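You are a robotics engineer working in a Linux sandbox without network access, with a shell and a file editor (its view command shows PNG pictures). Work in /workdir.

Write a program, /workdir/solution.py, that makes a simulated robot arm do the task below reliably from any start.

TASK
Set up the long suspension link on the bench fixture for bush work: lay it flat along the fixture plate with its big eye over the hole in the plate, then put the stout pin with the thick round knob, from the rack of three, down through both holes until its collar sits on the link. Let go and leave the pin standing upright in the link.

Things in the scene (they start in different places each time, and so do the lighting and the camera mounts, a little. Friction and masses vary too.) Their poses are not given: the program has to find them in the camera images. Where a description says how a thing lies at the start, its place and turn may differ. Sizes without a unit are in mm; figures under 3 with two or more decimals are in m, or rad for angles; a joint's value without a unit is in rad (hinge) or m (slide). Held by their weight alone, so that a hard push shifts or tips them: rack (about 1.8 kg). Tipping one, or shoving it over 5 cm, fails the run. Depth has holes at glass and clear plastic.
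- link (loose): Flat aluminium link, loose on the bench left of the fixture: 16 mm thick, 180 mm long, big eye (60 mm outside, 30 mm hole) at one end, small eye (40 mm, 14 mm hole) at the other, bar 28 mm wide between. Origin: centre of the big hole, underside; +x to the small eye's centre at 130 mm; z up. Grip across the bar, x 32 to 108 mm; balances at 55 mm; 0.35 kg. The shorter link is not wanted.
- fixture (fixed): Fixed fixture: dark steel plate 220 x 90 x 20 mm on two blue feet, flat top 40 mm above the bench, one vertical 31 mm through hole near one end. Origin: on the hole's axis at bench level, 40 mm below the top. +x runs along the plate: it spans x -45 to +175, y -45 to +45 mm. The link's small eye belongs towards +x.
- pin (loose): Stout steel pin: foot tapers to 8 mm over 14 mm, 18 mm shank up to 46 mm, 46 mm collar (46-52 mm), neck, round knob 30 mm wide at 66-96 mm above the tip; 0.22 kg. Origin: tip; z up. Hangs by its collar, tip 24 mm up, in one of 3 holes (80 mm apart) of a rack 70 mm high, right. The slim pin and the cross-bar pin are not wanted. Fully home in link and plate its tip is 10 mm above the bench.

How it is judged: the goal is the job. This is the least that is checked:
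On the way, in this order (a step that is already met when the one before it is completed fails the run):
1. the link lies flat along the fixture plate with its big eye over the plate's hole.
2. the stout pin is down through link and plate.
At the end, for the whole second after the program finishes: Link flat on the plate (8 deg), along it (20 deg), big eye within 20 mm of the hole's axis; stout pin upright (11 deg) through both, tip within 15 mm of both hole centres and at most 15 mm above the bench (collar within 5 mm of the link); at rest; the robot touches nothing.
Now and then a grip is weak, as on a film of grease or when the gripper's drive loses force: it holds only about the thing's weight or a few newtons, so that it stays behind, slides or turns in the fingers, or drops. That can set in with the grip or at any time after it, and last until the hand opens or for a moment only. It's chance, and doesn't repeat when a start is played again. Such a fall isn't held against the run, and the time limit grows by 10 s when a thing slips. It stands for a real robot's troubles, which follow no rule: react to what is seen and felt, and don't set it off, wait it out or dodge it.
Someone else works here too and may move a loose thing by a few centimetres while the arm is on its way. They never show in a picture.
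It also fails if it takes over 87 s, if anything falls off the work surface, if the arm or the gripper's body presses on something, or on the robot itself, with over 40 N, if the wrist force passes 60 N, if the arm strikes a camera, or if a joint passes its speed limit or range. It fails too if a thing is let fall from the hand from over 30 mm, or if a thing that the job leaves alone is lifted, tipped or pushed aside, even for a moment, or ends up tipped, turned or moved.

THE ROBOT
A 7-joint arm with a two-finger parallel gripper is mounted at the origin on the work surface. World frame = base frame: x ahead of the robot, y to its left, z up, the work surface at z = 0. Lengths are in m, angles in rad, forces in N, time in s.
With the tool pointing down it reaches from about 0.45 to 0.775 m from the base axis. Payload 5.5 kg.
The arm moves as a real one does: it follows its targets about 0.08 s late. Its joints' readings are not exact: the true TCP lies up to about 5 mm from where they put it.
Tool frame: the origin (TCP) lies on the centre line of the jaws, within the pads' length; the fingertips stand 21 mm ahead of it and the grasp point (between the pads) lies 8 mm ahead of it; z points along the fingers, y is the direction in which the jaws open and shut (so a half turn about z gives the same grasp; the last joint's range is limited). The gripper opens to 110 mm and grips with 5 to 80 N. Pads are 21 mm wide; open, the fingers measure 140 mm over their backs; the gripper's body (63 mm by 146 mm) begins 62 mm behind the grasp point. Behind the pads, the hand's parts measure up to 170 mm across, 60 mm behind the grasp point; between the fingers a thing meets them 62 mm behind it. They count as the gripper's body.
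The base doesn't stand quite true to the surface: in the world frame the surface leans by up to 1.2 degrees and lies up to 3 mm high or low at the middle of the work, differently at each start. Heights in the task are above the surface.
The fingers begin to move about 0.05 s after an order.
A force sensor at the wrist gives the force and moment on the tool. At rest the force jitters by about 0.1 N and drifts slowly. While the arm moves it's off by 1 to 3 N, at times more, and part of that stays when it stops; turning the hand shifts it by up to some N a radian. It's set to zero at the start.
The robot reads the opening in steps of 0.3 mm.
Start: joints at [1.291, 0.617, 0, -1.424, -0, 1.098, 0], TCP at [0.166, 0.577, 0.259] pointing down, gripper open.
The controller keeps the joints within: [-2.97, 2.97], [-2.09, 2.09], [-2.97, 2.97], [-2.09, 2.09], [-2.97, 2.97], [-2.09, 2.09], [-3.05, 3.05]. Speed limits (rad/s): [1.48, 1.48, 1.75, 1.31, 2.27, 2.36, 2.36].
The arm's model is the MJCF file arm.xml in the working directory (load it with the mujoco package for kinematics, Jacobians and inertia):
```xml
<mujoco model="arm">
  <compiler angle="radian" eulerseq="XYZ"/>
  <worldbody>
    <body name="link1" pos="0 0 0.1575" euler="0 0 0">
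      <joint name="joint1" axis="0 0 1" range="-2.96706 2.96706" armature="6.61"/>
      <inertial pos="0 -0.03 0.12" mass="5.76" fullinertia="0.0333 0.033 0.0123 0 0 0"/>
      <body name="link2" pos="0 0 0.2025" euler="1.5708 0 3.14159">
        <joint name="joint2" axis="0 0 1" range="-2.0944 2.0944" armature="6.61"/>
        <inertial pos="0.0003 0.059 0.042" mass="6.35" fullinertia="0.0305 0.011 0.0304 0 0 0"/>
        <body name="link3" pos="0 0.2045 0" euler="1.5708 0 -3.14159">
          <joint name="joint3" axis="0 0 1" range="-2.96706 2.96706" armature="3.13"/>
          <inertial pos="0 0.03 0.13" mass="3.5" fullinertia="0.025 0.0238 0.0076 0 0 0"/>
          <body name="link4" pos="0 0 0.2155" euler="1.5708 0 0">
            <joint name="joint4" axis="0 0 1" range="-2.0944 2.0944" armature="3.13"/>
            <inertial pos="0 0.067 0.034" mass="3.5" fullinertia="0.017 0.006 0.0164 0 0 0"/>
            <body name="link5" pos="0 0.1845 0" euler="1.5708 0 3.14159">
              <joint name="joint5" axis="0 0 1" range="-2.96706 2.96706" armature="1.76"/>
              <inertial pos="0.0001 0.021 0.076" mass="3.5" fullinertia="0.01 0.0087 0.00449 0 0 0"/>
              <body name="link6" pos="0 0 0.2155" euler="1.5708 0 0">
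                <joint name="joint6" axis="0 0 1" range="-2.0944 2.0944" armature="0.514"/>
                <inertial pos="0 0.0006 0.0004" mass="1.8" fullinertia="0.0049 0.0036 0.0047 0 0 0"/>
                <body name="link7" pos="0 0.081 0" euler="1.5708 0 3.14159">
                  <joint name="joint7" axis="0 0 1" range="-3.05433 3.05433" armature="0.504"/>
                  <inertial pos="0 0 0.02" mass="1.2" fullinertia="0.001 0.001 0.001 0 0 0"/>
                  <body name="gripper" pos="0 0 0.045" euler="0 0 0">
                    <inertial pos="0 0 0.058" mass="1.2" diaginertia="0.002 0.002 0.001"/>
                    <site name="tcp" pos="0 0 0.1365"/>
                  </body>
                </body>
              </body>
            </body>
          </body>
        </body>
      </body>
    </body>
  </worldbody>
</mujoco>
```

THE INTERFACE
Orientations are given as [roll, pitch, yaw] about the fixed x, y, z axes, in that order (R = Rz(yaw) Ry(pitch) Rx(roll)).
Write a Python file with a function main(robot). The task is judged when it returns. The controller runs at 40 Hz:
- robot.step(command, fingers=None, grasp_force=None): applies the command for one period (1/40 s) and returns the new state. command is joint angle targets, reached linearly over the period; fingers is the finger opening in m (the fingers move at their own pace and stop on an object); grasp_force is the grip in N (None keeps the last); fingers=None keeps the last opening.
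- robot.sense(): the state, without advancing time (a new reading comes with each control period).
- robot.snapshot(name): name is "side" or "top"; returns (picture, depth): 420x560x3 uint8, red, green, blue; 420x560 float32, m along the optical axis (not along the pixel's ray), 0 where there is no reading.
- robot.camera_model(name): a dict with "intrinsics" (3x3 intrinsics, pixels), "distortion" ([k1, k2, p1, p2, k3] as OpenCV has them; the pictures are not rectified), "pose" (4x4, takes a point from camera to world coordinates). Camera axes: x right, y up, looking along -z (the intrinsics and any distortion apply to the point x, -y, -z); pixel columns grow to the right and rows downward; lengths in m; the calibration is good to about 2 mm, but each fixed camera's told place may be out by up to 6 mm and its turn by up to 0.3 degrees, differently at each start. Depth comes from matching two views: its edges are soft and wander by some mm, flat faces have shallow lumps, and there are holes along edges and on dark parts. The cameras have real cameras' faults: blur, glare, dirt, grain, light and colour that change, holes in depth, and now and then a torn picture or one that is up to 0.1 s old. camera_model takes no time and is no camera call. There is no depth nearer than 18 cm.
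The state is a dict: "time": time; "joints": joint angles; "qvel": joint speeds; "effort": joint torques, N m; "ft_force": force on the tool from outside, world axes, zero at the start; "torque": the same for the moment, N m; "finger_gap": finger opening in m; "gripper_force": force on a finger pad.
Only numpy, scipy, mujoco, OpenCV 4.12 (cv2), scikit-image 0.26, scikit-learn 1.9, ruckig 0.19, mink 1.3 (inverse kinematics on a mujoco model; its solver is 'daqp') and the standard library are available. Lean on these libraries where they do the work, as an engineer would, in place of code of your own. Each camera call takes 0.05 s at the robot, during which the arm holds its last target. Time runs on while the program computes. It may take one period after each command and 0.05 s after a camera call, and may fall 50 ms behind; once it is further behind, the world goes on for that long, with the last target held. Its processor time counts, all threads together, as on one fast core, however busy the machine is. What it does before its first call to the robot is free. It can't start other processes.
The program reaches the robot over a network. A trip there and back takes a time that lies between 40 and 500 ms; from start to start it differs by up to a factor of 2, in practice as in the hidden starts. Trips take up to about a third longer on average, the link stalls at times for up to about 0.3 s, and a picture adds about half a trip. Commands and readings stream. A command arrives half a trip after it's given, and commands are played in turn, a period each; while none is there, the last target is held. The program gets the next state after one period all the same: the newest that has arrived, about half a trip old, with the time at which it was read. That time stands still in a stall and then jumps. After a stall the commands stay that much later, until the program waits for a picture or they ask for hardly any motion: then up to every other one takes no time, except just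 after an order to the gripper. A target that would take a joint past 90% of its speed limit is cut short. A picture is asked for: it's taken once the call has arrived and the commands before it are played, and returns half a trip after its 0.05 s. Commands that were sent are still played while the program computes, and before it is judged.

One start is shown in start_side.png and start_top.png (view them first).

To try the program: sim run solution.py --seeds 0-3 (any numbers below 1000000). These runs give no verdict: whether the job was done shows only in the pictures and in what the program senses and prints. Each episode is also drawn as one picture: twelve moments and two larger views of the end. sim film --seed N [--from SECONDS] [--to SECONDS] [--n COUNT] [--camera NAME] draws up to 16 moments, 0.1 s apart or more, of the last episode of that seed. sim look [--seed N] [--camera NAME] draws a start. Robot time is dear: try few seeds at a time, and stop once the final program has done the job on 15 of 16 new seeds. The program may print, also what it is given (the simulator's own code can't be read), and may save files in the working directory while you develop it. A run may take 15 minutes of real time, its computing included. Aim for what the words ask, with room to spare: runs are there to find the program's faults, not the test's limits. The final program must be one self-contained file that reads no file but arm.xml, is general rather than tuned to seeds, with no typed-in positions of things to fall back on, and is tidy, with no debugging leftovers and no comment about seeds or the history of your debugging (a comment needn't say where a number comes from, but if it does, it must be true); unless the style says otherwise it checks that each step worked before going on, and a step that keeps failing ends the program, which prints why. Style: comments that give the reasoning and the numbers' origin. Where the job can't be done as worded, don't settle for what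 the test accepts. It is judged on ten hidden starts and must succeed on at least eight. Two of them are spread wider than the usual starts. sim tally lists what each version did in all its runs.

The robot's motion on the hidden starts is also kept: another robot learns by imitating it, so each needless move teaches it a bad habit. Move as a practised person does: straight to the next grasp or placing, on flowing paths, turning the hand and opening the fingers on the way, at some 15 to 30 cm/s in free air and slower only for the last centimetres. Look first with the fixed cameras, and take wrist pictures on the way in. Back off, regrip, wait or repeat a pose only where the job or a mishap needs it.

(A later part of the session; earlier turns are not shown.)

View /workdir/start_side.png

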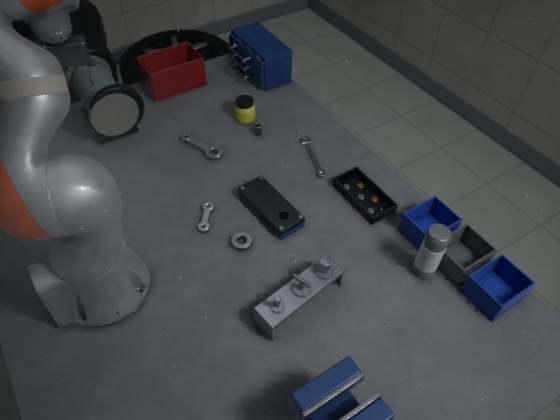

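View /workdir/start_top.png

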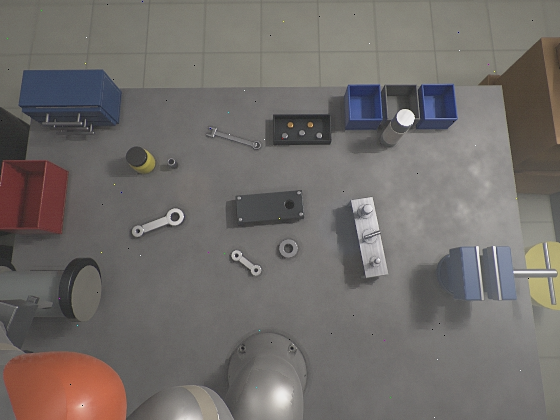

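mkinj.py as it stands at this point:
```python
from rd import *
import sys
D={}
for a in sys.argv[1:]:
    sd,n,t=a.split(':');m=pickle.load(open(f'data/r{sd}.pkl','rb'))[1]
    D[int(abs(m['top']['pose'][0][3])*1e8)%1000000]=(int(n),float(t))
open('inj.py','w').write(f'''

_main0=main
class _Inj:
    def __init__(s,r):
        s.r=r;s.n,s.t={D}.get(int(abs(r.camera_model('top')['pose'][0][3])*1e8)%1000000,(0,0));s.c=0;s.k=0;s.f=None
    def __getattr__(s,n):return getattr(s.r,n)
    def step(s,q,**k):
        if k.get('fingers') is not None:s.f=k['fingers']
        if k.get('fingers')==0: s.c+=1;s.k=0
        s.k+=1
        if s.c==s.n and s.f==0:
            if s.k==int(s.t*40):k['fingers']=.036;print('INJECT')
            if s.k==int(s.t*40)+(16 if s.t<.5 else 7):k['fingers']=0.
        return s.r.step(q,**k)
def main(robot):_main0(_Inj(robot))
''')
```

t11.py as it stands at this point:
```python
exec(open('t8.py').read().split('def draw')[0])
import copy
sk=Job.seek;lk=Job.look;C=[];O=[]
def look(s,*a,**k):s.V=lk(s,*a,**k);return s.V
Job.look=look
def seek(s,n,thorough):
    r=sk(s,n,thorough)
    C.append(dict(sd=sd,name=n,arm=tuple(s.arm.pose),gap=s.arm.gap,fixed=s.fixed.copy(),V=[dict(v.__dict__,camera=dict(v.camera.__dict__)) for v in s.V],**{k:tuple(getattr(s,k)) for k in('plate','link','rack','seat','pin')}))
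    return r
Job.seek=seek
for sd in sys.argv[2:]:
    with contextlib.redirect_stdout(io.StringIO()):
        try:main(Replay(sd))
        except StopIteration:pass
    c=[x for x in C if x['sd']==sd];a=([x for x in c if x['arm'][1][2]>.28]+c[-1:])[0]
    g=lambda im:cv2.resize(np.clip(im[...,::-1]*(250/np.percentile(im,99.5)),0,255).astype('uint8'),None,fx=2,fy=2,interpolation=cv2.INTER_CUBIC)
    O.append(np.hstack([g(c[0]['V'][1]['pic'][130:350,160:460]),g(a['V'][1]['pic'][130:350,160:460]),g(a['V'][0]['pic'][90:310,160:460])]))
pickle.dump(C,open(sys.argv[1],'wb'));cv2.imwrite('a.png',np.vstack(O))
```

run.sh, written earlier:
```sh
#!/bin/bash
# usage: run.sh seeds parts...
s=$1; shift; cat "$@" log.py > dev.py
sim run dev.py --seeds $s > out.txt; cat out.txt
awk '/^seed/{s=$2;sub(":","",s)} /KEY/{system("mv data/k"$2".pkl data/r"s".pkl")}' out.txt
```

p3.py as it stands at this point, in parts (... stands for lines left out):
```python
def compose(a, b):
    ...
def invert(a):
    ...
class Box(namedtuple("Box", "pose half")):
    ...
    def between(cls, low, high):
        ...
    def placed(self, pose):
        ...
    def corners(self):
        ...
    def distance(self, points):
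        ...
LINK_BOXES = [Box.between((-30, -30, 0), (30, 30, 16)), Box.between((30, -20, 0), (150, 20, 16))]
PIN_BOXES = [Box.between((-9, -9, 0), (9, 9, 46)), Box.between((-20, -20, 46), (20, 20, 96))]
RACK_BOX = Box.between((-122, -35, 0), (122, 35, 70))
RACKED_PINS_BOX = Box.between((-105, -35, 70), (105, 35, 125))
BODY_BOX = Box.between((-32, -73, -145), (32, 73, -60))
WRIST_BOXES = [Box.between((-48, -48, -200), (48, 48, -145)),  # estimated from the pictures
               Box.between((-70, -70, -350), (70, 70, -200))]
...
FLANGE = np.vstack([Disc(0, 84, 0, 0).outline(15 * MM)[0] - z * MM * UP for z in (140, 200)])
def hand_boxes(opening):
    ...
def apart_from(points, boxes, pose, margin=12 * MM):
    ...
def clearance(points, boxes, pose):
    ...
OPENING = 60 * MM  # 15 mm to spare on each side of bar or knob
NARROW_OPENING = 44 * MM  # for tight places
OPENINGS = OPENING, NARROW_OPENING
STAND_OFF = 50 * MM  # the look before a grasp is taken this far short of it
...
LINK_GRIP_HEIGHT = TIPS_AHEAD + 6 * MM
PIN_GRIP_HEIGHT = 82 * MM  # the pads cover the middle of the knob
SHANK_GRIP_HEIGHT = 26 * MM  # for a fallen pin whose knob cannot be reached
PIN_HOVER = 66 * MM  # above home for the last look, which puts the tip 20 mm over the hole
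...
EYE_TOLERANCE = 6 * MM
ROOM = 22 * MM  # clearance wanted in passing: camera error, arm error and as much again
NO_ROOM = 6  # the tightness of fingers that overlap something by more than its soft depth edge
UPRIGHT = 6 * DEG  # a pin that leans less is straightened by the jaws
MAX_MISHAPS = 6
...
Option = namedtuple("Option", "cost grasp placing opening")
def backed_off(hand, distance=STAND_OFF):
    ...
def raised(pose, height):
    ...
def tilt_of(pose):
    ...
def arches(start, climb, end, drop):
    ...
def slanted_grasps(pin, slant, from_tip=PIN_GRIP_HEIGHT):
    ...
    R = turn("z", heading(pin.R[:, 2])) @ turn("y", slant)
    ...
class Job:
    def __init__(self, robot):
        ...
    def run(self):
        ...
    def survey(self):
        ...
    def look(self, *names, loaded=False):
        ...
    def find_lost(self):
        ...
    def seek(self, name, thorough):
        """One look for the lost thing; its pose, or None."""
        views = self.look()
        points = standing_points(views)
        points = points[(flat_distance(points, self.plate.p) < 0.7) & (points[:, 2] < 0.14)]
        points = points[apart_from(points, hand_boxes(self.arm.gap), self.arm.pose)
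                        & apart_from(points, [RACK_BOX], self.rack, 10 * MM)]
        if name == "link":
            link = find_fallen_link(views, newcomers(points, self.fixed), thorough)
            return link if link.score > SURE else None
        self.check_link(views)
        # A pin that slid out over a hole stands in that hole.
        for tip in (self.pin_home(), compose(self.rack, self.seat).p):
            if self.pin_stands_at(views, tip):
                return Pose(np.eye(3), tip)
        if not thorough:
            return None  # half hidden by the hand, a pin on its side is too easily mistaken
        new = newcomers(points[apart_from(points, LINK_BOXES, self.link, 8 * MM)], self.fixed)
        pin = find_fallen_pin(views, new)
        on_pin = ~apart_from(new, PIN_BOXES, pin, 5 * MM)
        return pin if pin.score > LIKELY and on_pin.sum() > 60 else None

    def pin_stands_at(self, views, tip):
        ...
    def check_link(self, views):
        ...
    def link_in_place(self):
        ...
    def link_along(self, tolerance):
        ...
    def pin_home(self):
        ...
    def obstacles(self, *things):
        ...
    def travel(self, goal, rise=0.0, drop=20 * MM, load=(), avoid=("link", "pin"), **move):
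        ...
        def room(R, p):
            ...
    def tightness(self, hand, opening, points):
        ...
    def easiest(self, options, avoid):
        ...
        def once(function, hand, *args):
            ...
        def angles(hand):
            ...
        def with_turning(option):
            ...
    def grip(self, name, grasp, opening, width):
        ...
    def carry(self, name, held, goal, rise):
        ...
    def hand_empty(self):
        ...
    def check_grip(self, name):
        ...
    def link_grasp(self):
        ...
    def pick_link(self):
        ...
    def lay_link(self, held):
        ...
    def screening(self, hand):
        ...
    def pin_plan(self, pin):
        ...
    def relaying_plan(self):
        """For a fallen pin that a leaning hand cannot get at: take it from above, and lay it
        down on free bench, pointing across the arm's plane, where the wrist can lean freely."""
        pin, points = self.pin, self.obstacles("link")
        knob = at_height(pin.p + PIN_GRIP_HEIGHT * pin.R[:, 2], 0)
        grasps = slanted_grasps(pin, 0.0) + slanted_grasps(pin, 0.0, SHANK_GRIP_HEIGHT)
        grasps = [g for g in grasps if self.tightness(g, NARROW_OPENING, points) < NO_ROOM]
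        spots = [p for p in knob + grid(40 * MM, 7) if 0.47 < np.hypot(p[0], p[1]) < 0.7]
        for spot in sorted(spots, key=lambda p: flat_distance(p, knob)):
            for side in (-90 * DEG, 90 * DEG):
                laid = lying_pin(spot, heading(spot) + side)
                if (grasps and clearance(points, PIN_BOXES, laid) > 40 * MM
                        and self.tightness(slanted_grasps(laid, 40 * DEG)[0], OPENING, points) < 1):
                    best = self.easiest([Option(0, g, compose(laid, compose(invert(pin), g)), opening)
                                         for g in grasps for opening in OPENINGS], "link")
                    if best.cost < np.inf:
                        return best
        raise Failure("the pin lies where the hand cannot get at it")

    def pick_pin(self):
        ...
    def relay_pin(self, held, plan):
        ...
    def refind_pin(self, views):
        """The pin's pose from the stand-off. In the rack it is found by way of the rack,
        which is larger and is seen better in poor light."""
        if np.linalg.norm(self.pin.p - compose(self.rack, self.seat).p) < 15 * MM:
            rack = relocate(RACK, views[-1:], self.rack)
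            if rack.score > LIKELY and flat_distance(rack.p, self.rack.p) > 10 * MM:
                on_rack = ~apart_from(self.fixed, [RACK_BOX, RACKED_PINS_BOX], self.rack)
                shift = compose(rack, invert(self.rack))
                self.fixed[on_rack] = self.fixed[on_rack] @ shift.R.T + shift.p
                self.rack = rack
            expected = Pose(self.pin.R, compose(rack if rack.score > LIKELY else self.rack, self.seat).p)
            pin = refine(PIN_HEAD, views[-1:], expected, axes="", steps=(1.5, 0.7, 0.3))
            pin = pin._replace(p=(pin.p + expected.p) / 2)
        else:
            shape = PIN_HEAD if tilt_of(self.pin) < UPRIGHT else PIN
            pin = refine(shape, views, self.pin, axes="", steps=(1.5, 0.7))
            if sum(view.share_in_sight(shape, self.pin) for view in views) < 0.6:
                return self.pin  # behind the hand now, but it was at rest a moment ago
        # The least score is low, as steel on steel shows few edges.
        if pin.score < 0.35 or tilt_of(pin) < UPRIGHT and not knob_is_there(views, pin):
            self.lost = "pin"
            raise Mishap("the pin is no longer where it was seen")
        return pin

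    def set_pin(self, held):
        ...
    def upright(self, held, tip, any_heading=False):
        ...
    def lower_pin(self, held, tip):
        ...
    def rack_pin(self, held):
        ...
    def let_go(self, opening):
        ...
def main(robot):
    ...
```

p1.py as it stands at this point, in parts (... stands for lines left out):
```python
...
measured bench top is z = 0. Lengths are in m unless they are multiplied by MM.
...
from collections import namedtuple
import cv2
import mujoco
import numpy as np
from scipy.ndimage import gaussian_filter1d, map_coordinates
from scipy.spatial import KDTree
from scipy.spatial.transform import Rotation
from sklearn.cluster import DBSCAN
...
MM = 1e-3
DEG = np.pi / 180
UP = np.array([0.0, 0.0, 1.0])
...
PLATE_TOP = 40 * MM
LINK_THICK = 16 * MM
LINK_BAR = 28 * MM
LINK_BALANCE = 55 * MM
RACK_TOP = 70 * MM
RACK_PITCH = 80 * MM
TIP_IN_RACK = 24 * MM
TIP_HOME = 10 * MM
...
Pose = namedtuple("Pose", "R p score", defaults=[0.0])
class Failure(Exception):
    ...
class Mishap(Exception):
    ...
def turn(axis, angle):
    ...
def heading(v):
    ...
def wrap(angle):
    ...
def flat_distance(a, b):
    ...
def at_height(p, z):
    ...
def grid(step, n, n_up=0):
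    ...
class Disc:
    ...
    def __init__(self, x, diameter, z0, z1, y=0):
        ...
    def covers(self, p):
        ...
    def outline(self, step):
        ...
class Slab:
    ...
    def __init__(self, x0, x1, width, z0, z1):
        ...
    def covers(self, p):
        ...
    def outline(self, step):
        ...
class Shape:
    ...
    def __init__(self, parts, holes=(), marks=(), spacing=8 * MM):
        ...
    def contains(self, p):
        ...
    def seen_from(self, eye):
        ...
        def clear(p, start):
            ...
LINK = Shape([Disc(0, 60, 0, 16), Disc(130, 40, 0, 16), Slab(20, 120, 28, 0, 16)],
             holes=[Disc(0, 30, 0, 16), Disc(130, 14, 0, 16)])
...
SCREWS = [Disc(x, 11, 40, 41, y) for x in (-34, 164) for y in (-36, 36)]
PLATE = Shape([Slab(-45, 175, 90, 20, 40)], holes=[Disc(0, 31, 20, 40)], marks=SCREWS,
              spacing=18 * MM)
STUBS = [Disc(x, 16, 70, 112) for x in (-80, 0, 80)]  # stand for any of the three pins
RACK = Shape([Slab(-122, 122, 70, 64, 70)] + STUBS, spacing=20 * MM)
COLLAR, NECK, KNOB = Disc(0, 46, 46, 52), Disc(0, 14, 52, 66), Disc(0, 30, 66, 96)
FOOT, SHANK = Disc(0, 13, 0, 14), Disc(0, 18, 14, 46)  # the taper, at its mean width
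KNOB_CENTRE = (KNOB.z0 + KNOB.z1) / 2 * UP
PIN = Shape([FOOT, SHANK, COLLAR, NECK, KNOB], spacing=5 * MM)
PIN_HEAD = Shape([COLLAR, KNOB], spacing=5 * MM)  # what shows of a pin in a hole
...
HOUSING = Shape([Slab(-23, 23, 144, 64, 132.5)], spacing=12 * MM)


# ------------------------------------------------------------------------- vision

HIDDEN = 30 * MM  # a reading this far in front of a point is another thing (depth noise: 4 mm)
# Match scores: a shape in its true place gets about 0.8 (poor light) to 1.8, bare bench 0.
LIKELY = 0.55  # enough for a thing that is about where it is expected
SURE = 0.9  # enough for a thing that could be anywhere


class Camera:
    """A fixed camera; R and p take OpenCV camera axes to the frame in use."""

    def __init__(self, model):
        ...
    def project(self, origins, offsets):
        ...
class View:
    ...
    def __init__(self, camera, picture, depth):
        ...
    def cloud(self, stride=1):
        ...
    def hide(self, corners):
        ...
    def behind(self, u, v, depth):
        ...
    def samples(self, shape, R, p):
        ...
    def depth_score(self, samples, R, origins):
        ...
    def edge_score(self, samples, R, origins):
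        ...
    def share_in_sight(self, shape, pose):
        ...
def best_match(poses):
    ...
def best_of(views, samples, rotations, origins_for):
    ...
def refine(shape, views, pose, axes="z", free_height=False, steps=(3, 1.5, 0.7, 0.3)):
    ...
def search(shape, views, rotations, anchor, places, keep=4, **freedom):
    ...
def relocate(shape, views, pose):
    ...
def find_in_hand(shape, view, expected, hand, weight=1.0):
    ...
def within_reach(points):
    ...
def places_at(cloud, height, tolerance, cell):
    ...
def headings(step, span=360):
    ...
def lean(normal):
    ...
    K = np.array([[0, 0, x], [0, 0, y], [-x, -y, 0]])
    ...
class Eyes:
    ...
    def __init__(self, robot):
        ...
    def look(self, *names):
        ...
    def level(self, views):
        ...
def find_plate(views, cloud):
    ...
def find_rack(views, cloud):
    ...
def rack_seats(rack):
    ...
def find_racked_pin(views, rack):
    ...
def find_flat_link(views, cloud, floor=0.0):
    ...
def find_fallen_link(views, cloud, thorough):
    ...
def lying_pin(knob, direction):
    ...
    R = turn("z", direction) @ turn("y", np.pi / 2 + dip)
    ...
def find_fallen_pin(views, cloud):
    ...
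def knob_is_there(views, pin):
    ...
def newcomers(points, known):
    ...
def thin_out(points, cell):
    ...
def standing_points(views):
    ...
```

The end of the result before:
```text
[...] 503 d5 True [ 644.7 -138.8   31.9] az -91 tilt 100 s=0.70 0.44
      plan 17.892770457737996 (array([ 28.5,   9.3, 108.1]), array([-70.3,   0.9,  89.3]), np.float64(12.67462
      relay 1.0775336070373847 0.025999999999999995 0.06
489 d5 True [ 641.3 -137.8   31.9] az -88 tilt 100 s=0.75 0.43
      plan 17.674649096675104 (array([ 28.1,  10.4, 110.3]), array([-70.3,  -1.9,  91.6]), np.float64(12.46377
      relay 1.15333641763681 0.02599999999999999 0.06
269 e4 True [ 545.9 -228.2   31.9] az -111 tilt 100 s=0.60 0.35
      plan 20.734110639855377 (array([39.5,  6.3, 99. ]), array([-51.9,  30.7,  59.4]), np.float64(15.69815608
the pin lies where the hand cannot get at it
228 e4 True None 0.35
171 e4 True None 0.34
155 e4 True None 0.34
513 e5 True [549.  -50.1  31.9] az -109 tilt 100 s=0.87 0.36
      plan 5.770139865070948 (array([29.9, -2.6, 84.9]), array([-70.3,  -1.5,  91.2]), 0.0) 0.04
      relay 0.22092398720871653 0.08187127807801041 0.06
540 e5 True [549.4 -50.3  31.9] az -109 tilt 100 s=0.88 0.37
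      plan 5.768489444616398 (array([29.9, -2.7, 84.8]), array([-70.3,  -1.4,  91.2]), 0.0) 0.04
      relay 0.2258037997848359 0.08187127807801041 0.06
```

```bash
cd /workdir; python - <<'E'
s=open('p3.py').read()
s=s.replace("slanted_grasps(pin, 0.0) + slanted_grasps(pin, 0.0, SHANK_GRIP_HEIGHT)","(slanted_grasps(pin, 0.0) + slanted_grasps(pin, 0.0, SHANK_GRIP_HEIGHT)\n                  + slanted_grasps(pin, -30 * DEG, SHANK_GRIP_HEIGHT))")
s=s.replace("        return pin if pin.score > LIKELY and on_pin","        return pin if pin.score > FAINT and on_pin")
s=s.replace("        # The least score is low, as steel on steel shows few edges.\n        if pin.score < 0.35","        if pin.score < FAINT")
open('p3.py','w').write(s)
s=open('p1.py').read()
s=s.replace("LIKELY = 0.55","FAINT = 0.35  # enough for the pin, which shows few edges, if the depth bears it out\nLIKELY = 0.55")
open('p1.py','w').write(s)
E
python mkinj.py 4:2:1.3 5:2:1.6 6:2:1.9 7:2:2.0; ./run.sh 4-7 p1.py p2.py p3.py dbg.py inj.py | grep -vE "KEY|feel None|survey|seen_at|stands_at False|relocate"
```

```text
seed 4: ran (35.03 s, 2.15 s of it while the program computed)
  peaks (forces smoothed over 0.04 s; joint_speed as a share of its limit): {'wrist_N': 18.63, 'joint_speed': 0.7}
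  printed:
         arch 246 [276, 276, 89] 69 [  0.    0.  -36.6]
         arch 19 [59, 94] 74 [ 0.  -0.  84.3]
    7.6 find_in_hand [-2.3 -0.7  0. ] yaw 78 tilt 0 s=1.11
    8.4 feel [-1.3  0.2  5.6] left [-0.1  0.   6.4]
         arch 59 [99, 176] 156 [ 0.   0.  67.1]
    10.7 refind_pin [ 2.2  0.7 -0. ] yaw 0 tilt 0 s=0.72
         arch 106 [209, 209, 178] 158 [ 0.   0.  71.2]
    INJECT
    At 13.2 s: the pin slipped out of the fingers.
    14.0 seek none
         arch 161 [216, 300] 300 [ 0.   0.  71.3]
    16.9 seek [ 536.6 -269.9   31.9] yaw -104 tilt 100 s=0.64
    17.6 seek [ 538.9 -271.7   31.9] yaw -101 tilt 100 s=0.68
         arch 301 [301, 88] 68 [ 0.   0.  97.7]
    20.5 refind_pin [-3.7 -4.4  0. ] yaw -101 tilt 100 s=0.60
         arch 18 [93, 93, 50] 30 [ 0.  -0.  89.9]
    At 25.8 s: the pin had to be laid down afresh to get at it.
    26.3 seek none
         arch 68 [123, 300] 300 [ 0.  0. 90.]
    29.2 seek [479.3 -69.4  31.9] yaw -86 tilt 100 s=0.78
    30.0 seek [477.3 -69.5  31.9] yaw -87 tilt 100 s=0.78
         arch 300 [300, 85] 65 [-30.    0.9  88.3]
    32.3 refind_pin [1.5 0.  0. ] yaw -87 tilt 100 s=0.63
         arch 22 [107, 177] 157 [ 48.9 -50.5  44.1]
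    Stopped: the arm cannot reach [ 0.5 -0.   0.1].
seed 5: ran (46.45 s, 3.45 s of it while the program computed)
  peaks (forces smoothed over 0.04 s; joint_speed as a share of its limit): {'wrist_N': 17.87, 'joint_speed': 0.7}
  printed:
         arch 241 [271, 271, 169] 69 [ 0.   0.  -0.6]
         arch 19 [59, 94] 74 [-0.  -0.  79.6]
    7.3 find_in_hand [ 1.2 -0.7  0. ] yaw 84 tilt 0 s=1.40
    8.1 feel [-1.   0.4  8.2] left [-0.1  0.   6.4]
         arch 59 [99, 176] 156 [ 0.   0.  67.4]
    10.9 refind_pin [ 3.2 -5.3  0. ] yaw 0 tilt 0 s=0.93
         arch 106 [194, 178] 158 [-0.   0.  60.3]
    INJECT
    At 13.8 s: the pin slipped out of the fingers.
    14.6 seek none
         arch 166 [221, 300] 300 [ 0.   0.  60.4]
    17.8 seek [ 657.4 -117.8   31.9] yaw 94 tilt 100 s=0.72
    18.6 seek [ 656.9 -118.6   31.9] yaw 94 tilt 100 s=0.73
         arch 303 [303, 97] 77 [  0.    0.  106.8]
    21.9 refind_pin [ 0.  -0.8  0. ] yaw 94 tilt 100 s=0.80
         arch 27 [72, 59] 39 [  0.    0.  -84.8]
    At 28.2 s: the pin had to be laid down afresh to get at it.
    28.8 seek none
         arch 77 [132, 300] 300 [  0.    0.  -84.9]
    31.9 seek [ 572.8 -194.2   31.9] yaw -100 tilt 100 s=0.66
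    32.7 seek [582.3 -94.7  31.9] yaw 86 tilt 100 s=0.66
    33.6 seek [ 575.9 -190.3   26.3] yaw -100 tilt 99 s=0.81
    34.4 seek [ 570.9 -192.    31.9] yaw -105 tilt 100 s=0.76
    35.3 seek [ 565.9 -189.1   31.9] yaw -110 tilt 100 s=0.69
         arch 301 [301, 85] 65 [ -29.4    6.  -101.5]
    37.7 refind_pin [-0.1 -2.3  0. ] yaw -110 tilt 100 s=0.61
         arch 22 [92, 177] 157 [  35.7  -60.6 -149.5]
    42.4 find_in_hand [3.1 4.4 0. ] yaw 30 tilt 0 s=0.21
    43.9 feel [-0.4  0.2  5.2] left [-0.1 -0.  12. ]
    45.1 pin_stands_at True
    Done: the link lies on the fixture and the pin stands in it.
seed 6: ran (40.93 s, 2.79 s of it while the program computed)
  peaks (forces smoothed over 0.04 s; joint_speed as a share of its limit): {'wrist_N': 16.95, 'joint_speed': 0.7}
  printed:
         arch 244 [274, 274, 89] 69 [ 0.   0.  84.8]
         arch 19 [74, 94] 74 [  0.   -0.  -98.1]
    7.4 find_in_hand [0.7 1.6 0. ] yaw 87 tilt 0 s=1.41
    8.4 feel [-1.8 -0.2  6. ] left [-0.1 -0.   4.5]
         arch 57 [97, 176] 156 [   0.     0.  -102.8]
    11.3 refind_pin [-2.  -1.2  0. ] yaw 0 tilt 0 s=0.96
         arch 106 [209, 178] 158 [   0.    -0.  -119.5]
    INJECT
    At 14.5 s: the pin slipped out of the fingers.
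    15.2 seek none
         arch 163 [218, 300] 300 [   0.     0.  -119.3]
    18.3 seek [ 581.3 -128.1   31.9] yaw 78 tilt 100 s=0.79
    19.0 seek [ 558.  -220.7   31.9] yaw -107 tilt 100 s=0.74
    19.7 seek [ 557.6 -220.1   31.9] yaw -108 tilt 100 s=0.74
         arch 299 [299, 85] 65 [-29.8   3.2 -96.1]
    22.6 refind_pin [ 0.7 -0.7  0. ] yaw -108 tilt 100 s=0.69
    At 24.9 s: the fingers shut to 17 mm on the pin.
    25.3 seek none
         arch 65 [120, 300] 300 [  0.    0.  -96.2]
    28.4 seek [ 551.8 -226.1   31.9] yaw -116 tilt 100 s=0.83
    29.1 seek [ 590.8 -129.6   31.9] yaw 73 tilt 100 s=0.79
    29.8 seek [ 592.6 -132.1   31.9] yaw 68 tilt 100 s=0.85
         arch 300 [300, 85] 65 [ 30.    0.4 -89.1]
    33.0 refind_pin [ 0.8 -0.7  0. ] yaw 68 tilt 100 s=0.69
         arch 22 [107, 177] 157 [ -65.4   25.8 -111.6]
    36.4 find_in_hand [2.4 1.2 0. ] yaw -112 tilt 0 s=0.87
    38.5 feel [-0.5  0.1  5.6] left [-0.   0.   4.3]
    39.6 pin_stands_at True
    Done: the link lies on the fixture and the pin stands in it.
seed 7: ran (33.02 s, 2.52 s of it while the program computed)
  peaks (forces smoothed over 0.04 s; joint_speed as a share of its limit): {'wrist_N': 17.74, 'joint_speed': 0.7}
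  printed:
         arch 247 [302, 302, 89] 69 [  0.    0.  -54.1]
         arch 19 [59, 94] 74 [ 0.  -0.  78.2]
    7.4 find_in_hand [ 4.1  1.6 -0. ] yaw 82 tilt 0 s=1.38
    8.2 feel [-1.1 -0.7  7.4] left [-0.1 -0.   5.5]
         arch 59 [99, 176] 156 [ 0.   0.  70.4]
    11.1 refind_pin [ 2.6  0.4 -0. ] yaw 0 tilt 0 s=0.71
         arch 106 [209, 178] 158 [-0.   0.  61.3]
    INJECT
    At 14.6 s: the pin slipped out of the fingers.
    15.8 seek none
         arch 157 [212, 300] 300 [ 0.   0.  61.4]
    18.9 seek [ 584.2 -233.2   31.9] yaw -104 tilt 100 s=0.68
    19.7 seek [ 600.8 -117.    31.9] yaw 85 tilt 100 s=0.77
    20.5 seek [ 586.6 -219.4   31.9] yaw -103 tilt 100 s=0.72
    21.3 seek [ 599.3 -116.6   31.9] yaw 87 tilt 100 s=0.73
    22.2 seek [ 599.4 -117.    31.9] yaw 85 tilt 100 s=0.77
         arch 299 [299, 85] 65 [ 28.8   8.3 106.1]
    25.5 refind_pin [ 0.7 -3.   0. ] yaw 85 tilt 100 s=0.71
         arch 22 [107, 177] 157 [-64.4  28.2  66.3]
    29.0 find_in_hand [ 0.3 -1.   0. ] yaw -115 tilt 0 s=0.75
    30.5 feel [ 1.  -0.8  4.9] left [-0.1 -0.  10.6]
    31.7 pin_stands_at True
    Done: the link lies on the fixture and the pin stands in it.
seed 4 drawn, picture: /workdir/pics/film_44_4.png
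seed 5 drawn, picture: /workdir/pics/film_44_5.png
seed 6 drawn, picture: /workdir/pics/film_44_6.png
seed 7 drawn, picture: /workdir/pics/film_44_7.png
4 run
```

```bash
cd /workdir; cat p1.py p2.py p3.py > m.py; for s in 4 5 6 7; do cp data/r$s.pkl data/rf$s.pkl; done; rm a.png; python t11.py data/seeks3.pkl f4 f5 f6 f7
cat > t13.py <<'E'
src=open('t12.py').read()
exec(src.split('nc=m')[0])
ff=m.find_fallen_pin
def g(V,c):
    r=ff(V,c);r=lying_pin(r.p+r.R@KNOB_CENTRE,heading(r.R[:,2]));a=at_height(r.R[:,2],0)
    o=[refine(PIN,V,r),refine(PIN,V,lying_pin(r.p+a*.017,heading(-a)))]
    for q in o:
        e=[v.edge_score(v.samples(PIN,q.R,q.p),q.R,q.p[None])[0] for v in V];d=[v.depth_score(v.samples(PIN,q.R,q.p),q.R,q.p[None])[0] for v in V]
        P=V[0].cloud();L=(P-q.p)@turn('z',heading(q.R[:,2]));k=(abs(L[:,1])<.022)&(P[:,2]<.05)
        h=[P[k&(abs(L[:,0]-x)<.014),2].mean()*1e3 for x in(.016,.081)]
        print('   ',f(q),np.array(e)*100,np.array(d)*100,np.array(h))
    return r
m.find_fallen_pin=g
exec('for c in'+src.split('for c in')[1].split("    t=time")[0]+"    if j.arm.p[2]>.28 and c['name']=='pin':print(c['sd']);j.seek('pin',True)")
E
python t13.py data/seeks3.pkl
```

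View /workdir/a.png

View /workdir/pics/film_44_5.png

```text
f4
    [ 536.7 -269.8   31.9] az 76 tilt 100 s=0.63 [17.3 43.8] [33.2 29.5] [11.7 13.2]
    [ 557.4 -171.9   31.9] az -97 tilt 100 s=0.56 [20.5 20.3] [39.6 20.4] [10.6 12.6]
f4
    [ 531.6 -271.9   31.9] az 72 tilt 100 s=0.69 [20.7 39.3] [40.2 26.8] [11.  16.3]
    [ 556.8 -179.3   31.9] az -102 tilt 100 s=0.55 [23.5 31.2] [22.1 22. ] [15.7 11.2]
f4
    [480.  -69.4  31.9] az 95 tilt 100 s=0.78 [31.  48.4] [42.8 33.1] [ 9.7 17.3]
    [469.   34.1  31.9] az -84 tilt 100 s=0.55 [17.7 27.9] [42.  20.4] [13.5 11. ]
f4
    [477.3 -69.5  31.9] az 93 tilt 100 s=0.78 [27.3 49.2] [48.7 30.3] [ 8.  16.5]
    [471.1  28.8  31.9] az -83 tilt 100 s=0.61 [24.3 22. ] [47.2 28.7] [15.4  8.4]
f5
    [ 657.6 -117.2   31.9] az -86 tilt 100 s=0.75 [34.8 34.6] [42. 38.] [11.4 14.7]
    [ 659.5 -215.6   31.9] az 88 tilt 100 s=0.61 [15.8 30.8] [43.8 33.7] [13.6 12. ]
f5
    [ 657.7 -118.    31.9] az -86 tilt 100 s=0.73 [34.8 33.2] [45.2 32.6] [ 9.4 18.2]
    [ 658.4 -216.6   31.9] az 87 tilt 100 s=0.63 [14.7 34. ] [42.7 32.8] [16.4 10.1]
f5
    [ 571.4 -193.6   31.9] az 77 tilt 100 s=0.67 [ 7.7 36.1] [50.8 34. ] [12.2 12.8]
    [583.5 -95.6  31.9] az -94 tilt 100 s=0.59 [21.7 31.4] [38.5 23.8] [10.7 12.3]
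f5
    [582.5 -95.   31.9] az -93 tilt 100 s=0.67 [21.8 31.6] [49.2 30.2] [12.3 12.9]
    [ 571.6 -190.3   31.9] az 76 tilt 100 s=0.64 [18.1 31. ] [44.1 31. ] [13.4 13.2]
f5
    [ 573.3 -190.1   31.9] az 80 tilt 100 s=0.67 [19.9 30.5] [49.  29.6] [12.6 11.7]
    [583.2 -91.7  31.9] az -93 tilt 100 s=0.60 [16.6 34.3] [42.7 24.8] [10.3 13. ]
f5
    [ 570.9 -192.    31.9] az 75 tilt 100 s=0.75 [15.5 35.2] [50.8 48.8] [14.9 15.2]
    [583.4 -95.7  31.9] az -96 tilt 100 s=0.63 [21.9 32.2] [37.3 30.6] [12.2 15.2]
f5
    [ 566.6 -189.1   31.9] az 70 tilt 100 s=0.69 [20.4 39.9] [38.3 39.4] [11.5 13.2]
    [585.8 -94.5  31.9] az -98 tilt 100 s=0.57 [20.9 34.2] [29.9 26.8] [10.9 11.9]
f6
    [ 581.3 -128.1   31.9] az -102 tilt 100 s=0.78 [21.1 53. ] [45.3 36.4] [12.  16.7]
    [ 557.7 -221.    31.9] az 74 tilt 100 s=0.70 [18.4 39.7] [42.8 39.1] [16.2 11.9]
f6
    [ 559.5 -221.7   31.9] az 74 tilt 100 s=0.73 [17. 33.] [51.1 44.1] [16.9 10.9]
    [ 580.1 -127.    31.9] az -98 tilt 100 s=0.84 [20.8 47.5] [53.8 42.3] [11.1 18.6]
f6
    [ 558.2 -220.5   31.9] az 74 tilt 100 s=0.72 [18.3 38.2] [39.8 47.5] [18.3 11.8]
    [ 581.8 -128.8   31.9] az -104 tilt 100 s=0.80 [23.6 52.3] [42. 39.] [12.  18.1]
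f6
    [ 556.  -219.3   31.9] az 65 tilt 100 s=0.87 [19.9 41.2] [52.6 59.5] [19.3 10.3]
    [ 592.3 -131.4   31.9] az -110 tilt 100 s=0.83 [20.5 48.7] [54.7 42.5] [10.9 19.2]
f6
    [ 590.5 -129.8   31.9] az -106 tilt 100 s=0.79 [21.5 49. ] [45.3 42. ] [ 9.5 20.8]
    [ 554.9 -220.    31.9] az 65 tilt 100 s=0.77 [20.4 41.8] [45.3 40.9] [17.5  9.8]
f6
    [ 592.6 -132.1   31.9] az -112 tilt 100 s=0.85 [20.5 54.1] [53.4 42.7] [12.5 15.7]
    [ 554.7 -219.9   31.9] az 65 tilt 100 s=0.73 [18.7 43. ] [35.2 45.7] [15.2 12.3]
f7
    [ 584.2 -233.2   31.9] az 76 tilt 100 s=0.67 [32.4 30.3] [30.2 41.2] [ 5.3 17.2]
    [ 603.1 -134.1   31.9] az -98 tilt 100 s=0.39 [20.9 15.9] [37.   1.9] [16.1  8.4]
f7
    [ 600.8 -117.    31.9] az -95 tilt 100 s=0.78 [30.  42.3] [46.6 36.2] [ 9.  13.5]
    [ 590.9 -216.4   31.9] az 78 tilt 100 s=0.68 [32.1 21.7] [33.3 52.1] [13.5 10.4]
f7
    [ 587.2 -219.8   31.9] az 76 tilt 100 s=0.71 [23.5 32.9] [38.8 46.5] [ 9.7 12.5]
    [ 600.4 -116.2   31.9] az -95 tilt 100 s=0.69 [28.8 39.4] [37.1 29.8] [ 9.2 13.1]
f7
    [ 599.3 -116.6   31.9] az -93 tilt 100 s=0.74 [29.8 40.6] [45.  31.7] [11.9 15.4]
    [ 590.3 -217.1   31.9] az 79 tilt 100 s=0.70 [30.7 23.3] [38.9 52.6] [14.5 15.1]
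f7
    [ 599.4 -117.    31.9] az -95 tilt 100 s=0.78 [30.4 41.3] [51.7 32.4] [ 8.3 13.8]
    [ 588.3 -221.    31.9] az 77 tilt 100 s=0.68 [26.4 31.5] [30.5 50.2] [11.8 12. ]
```

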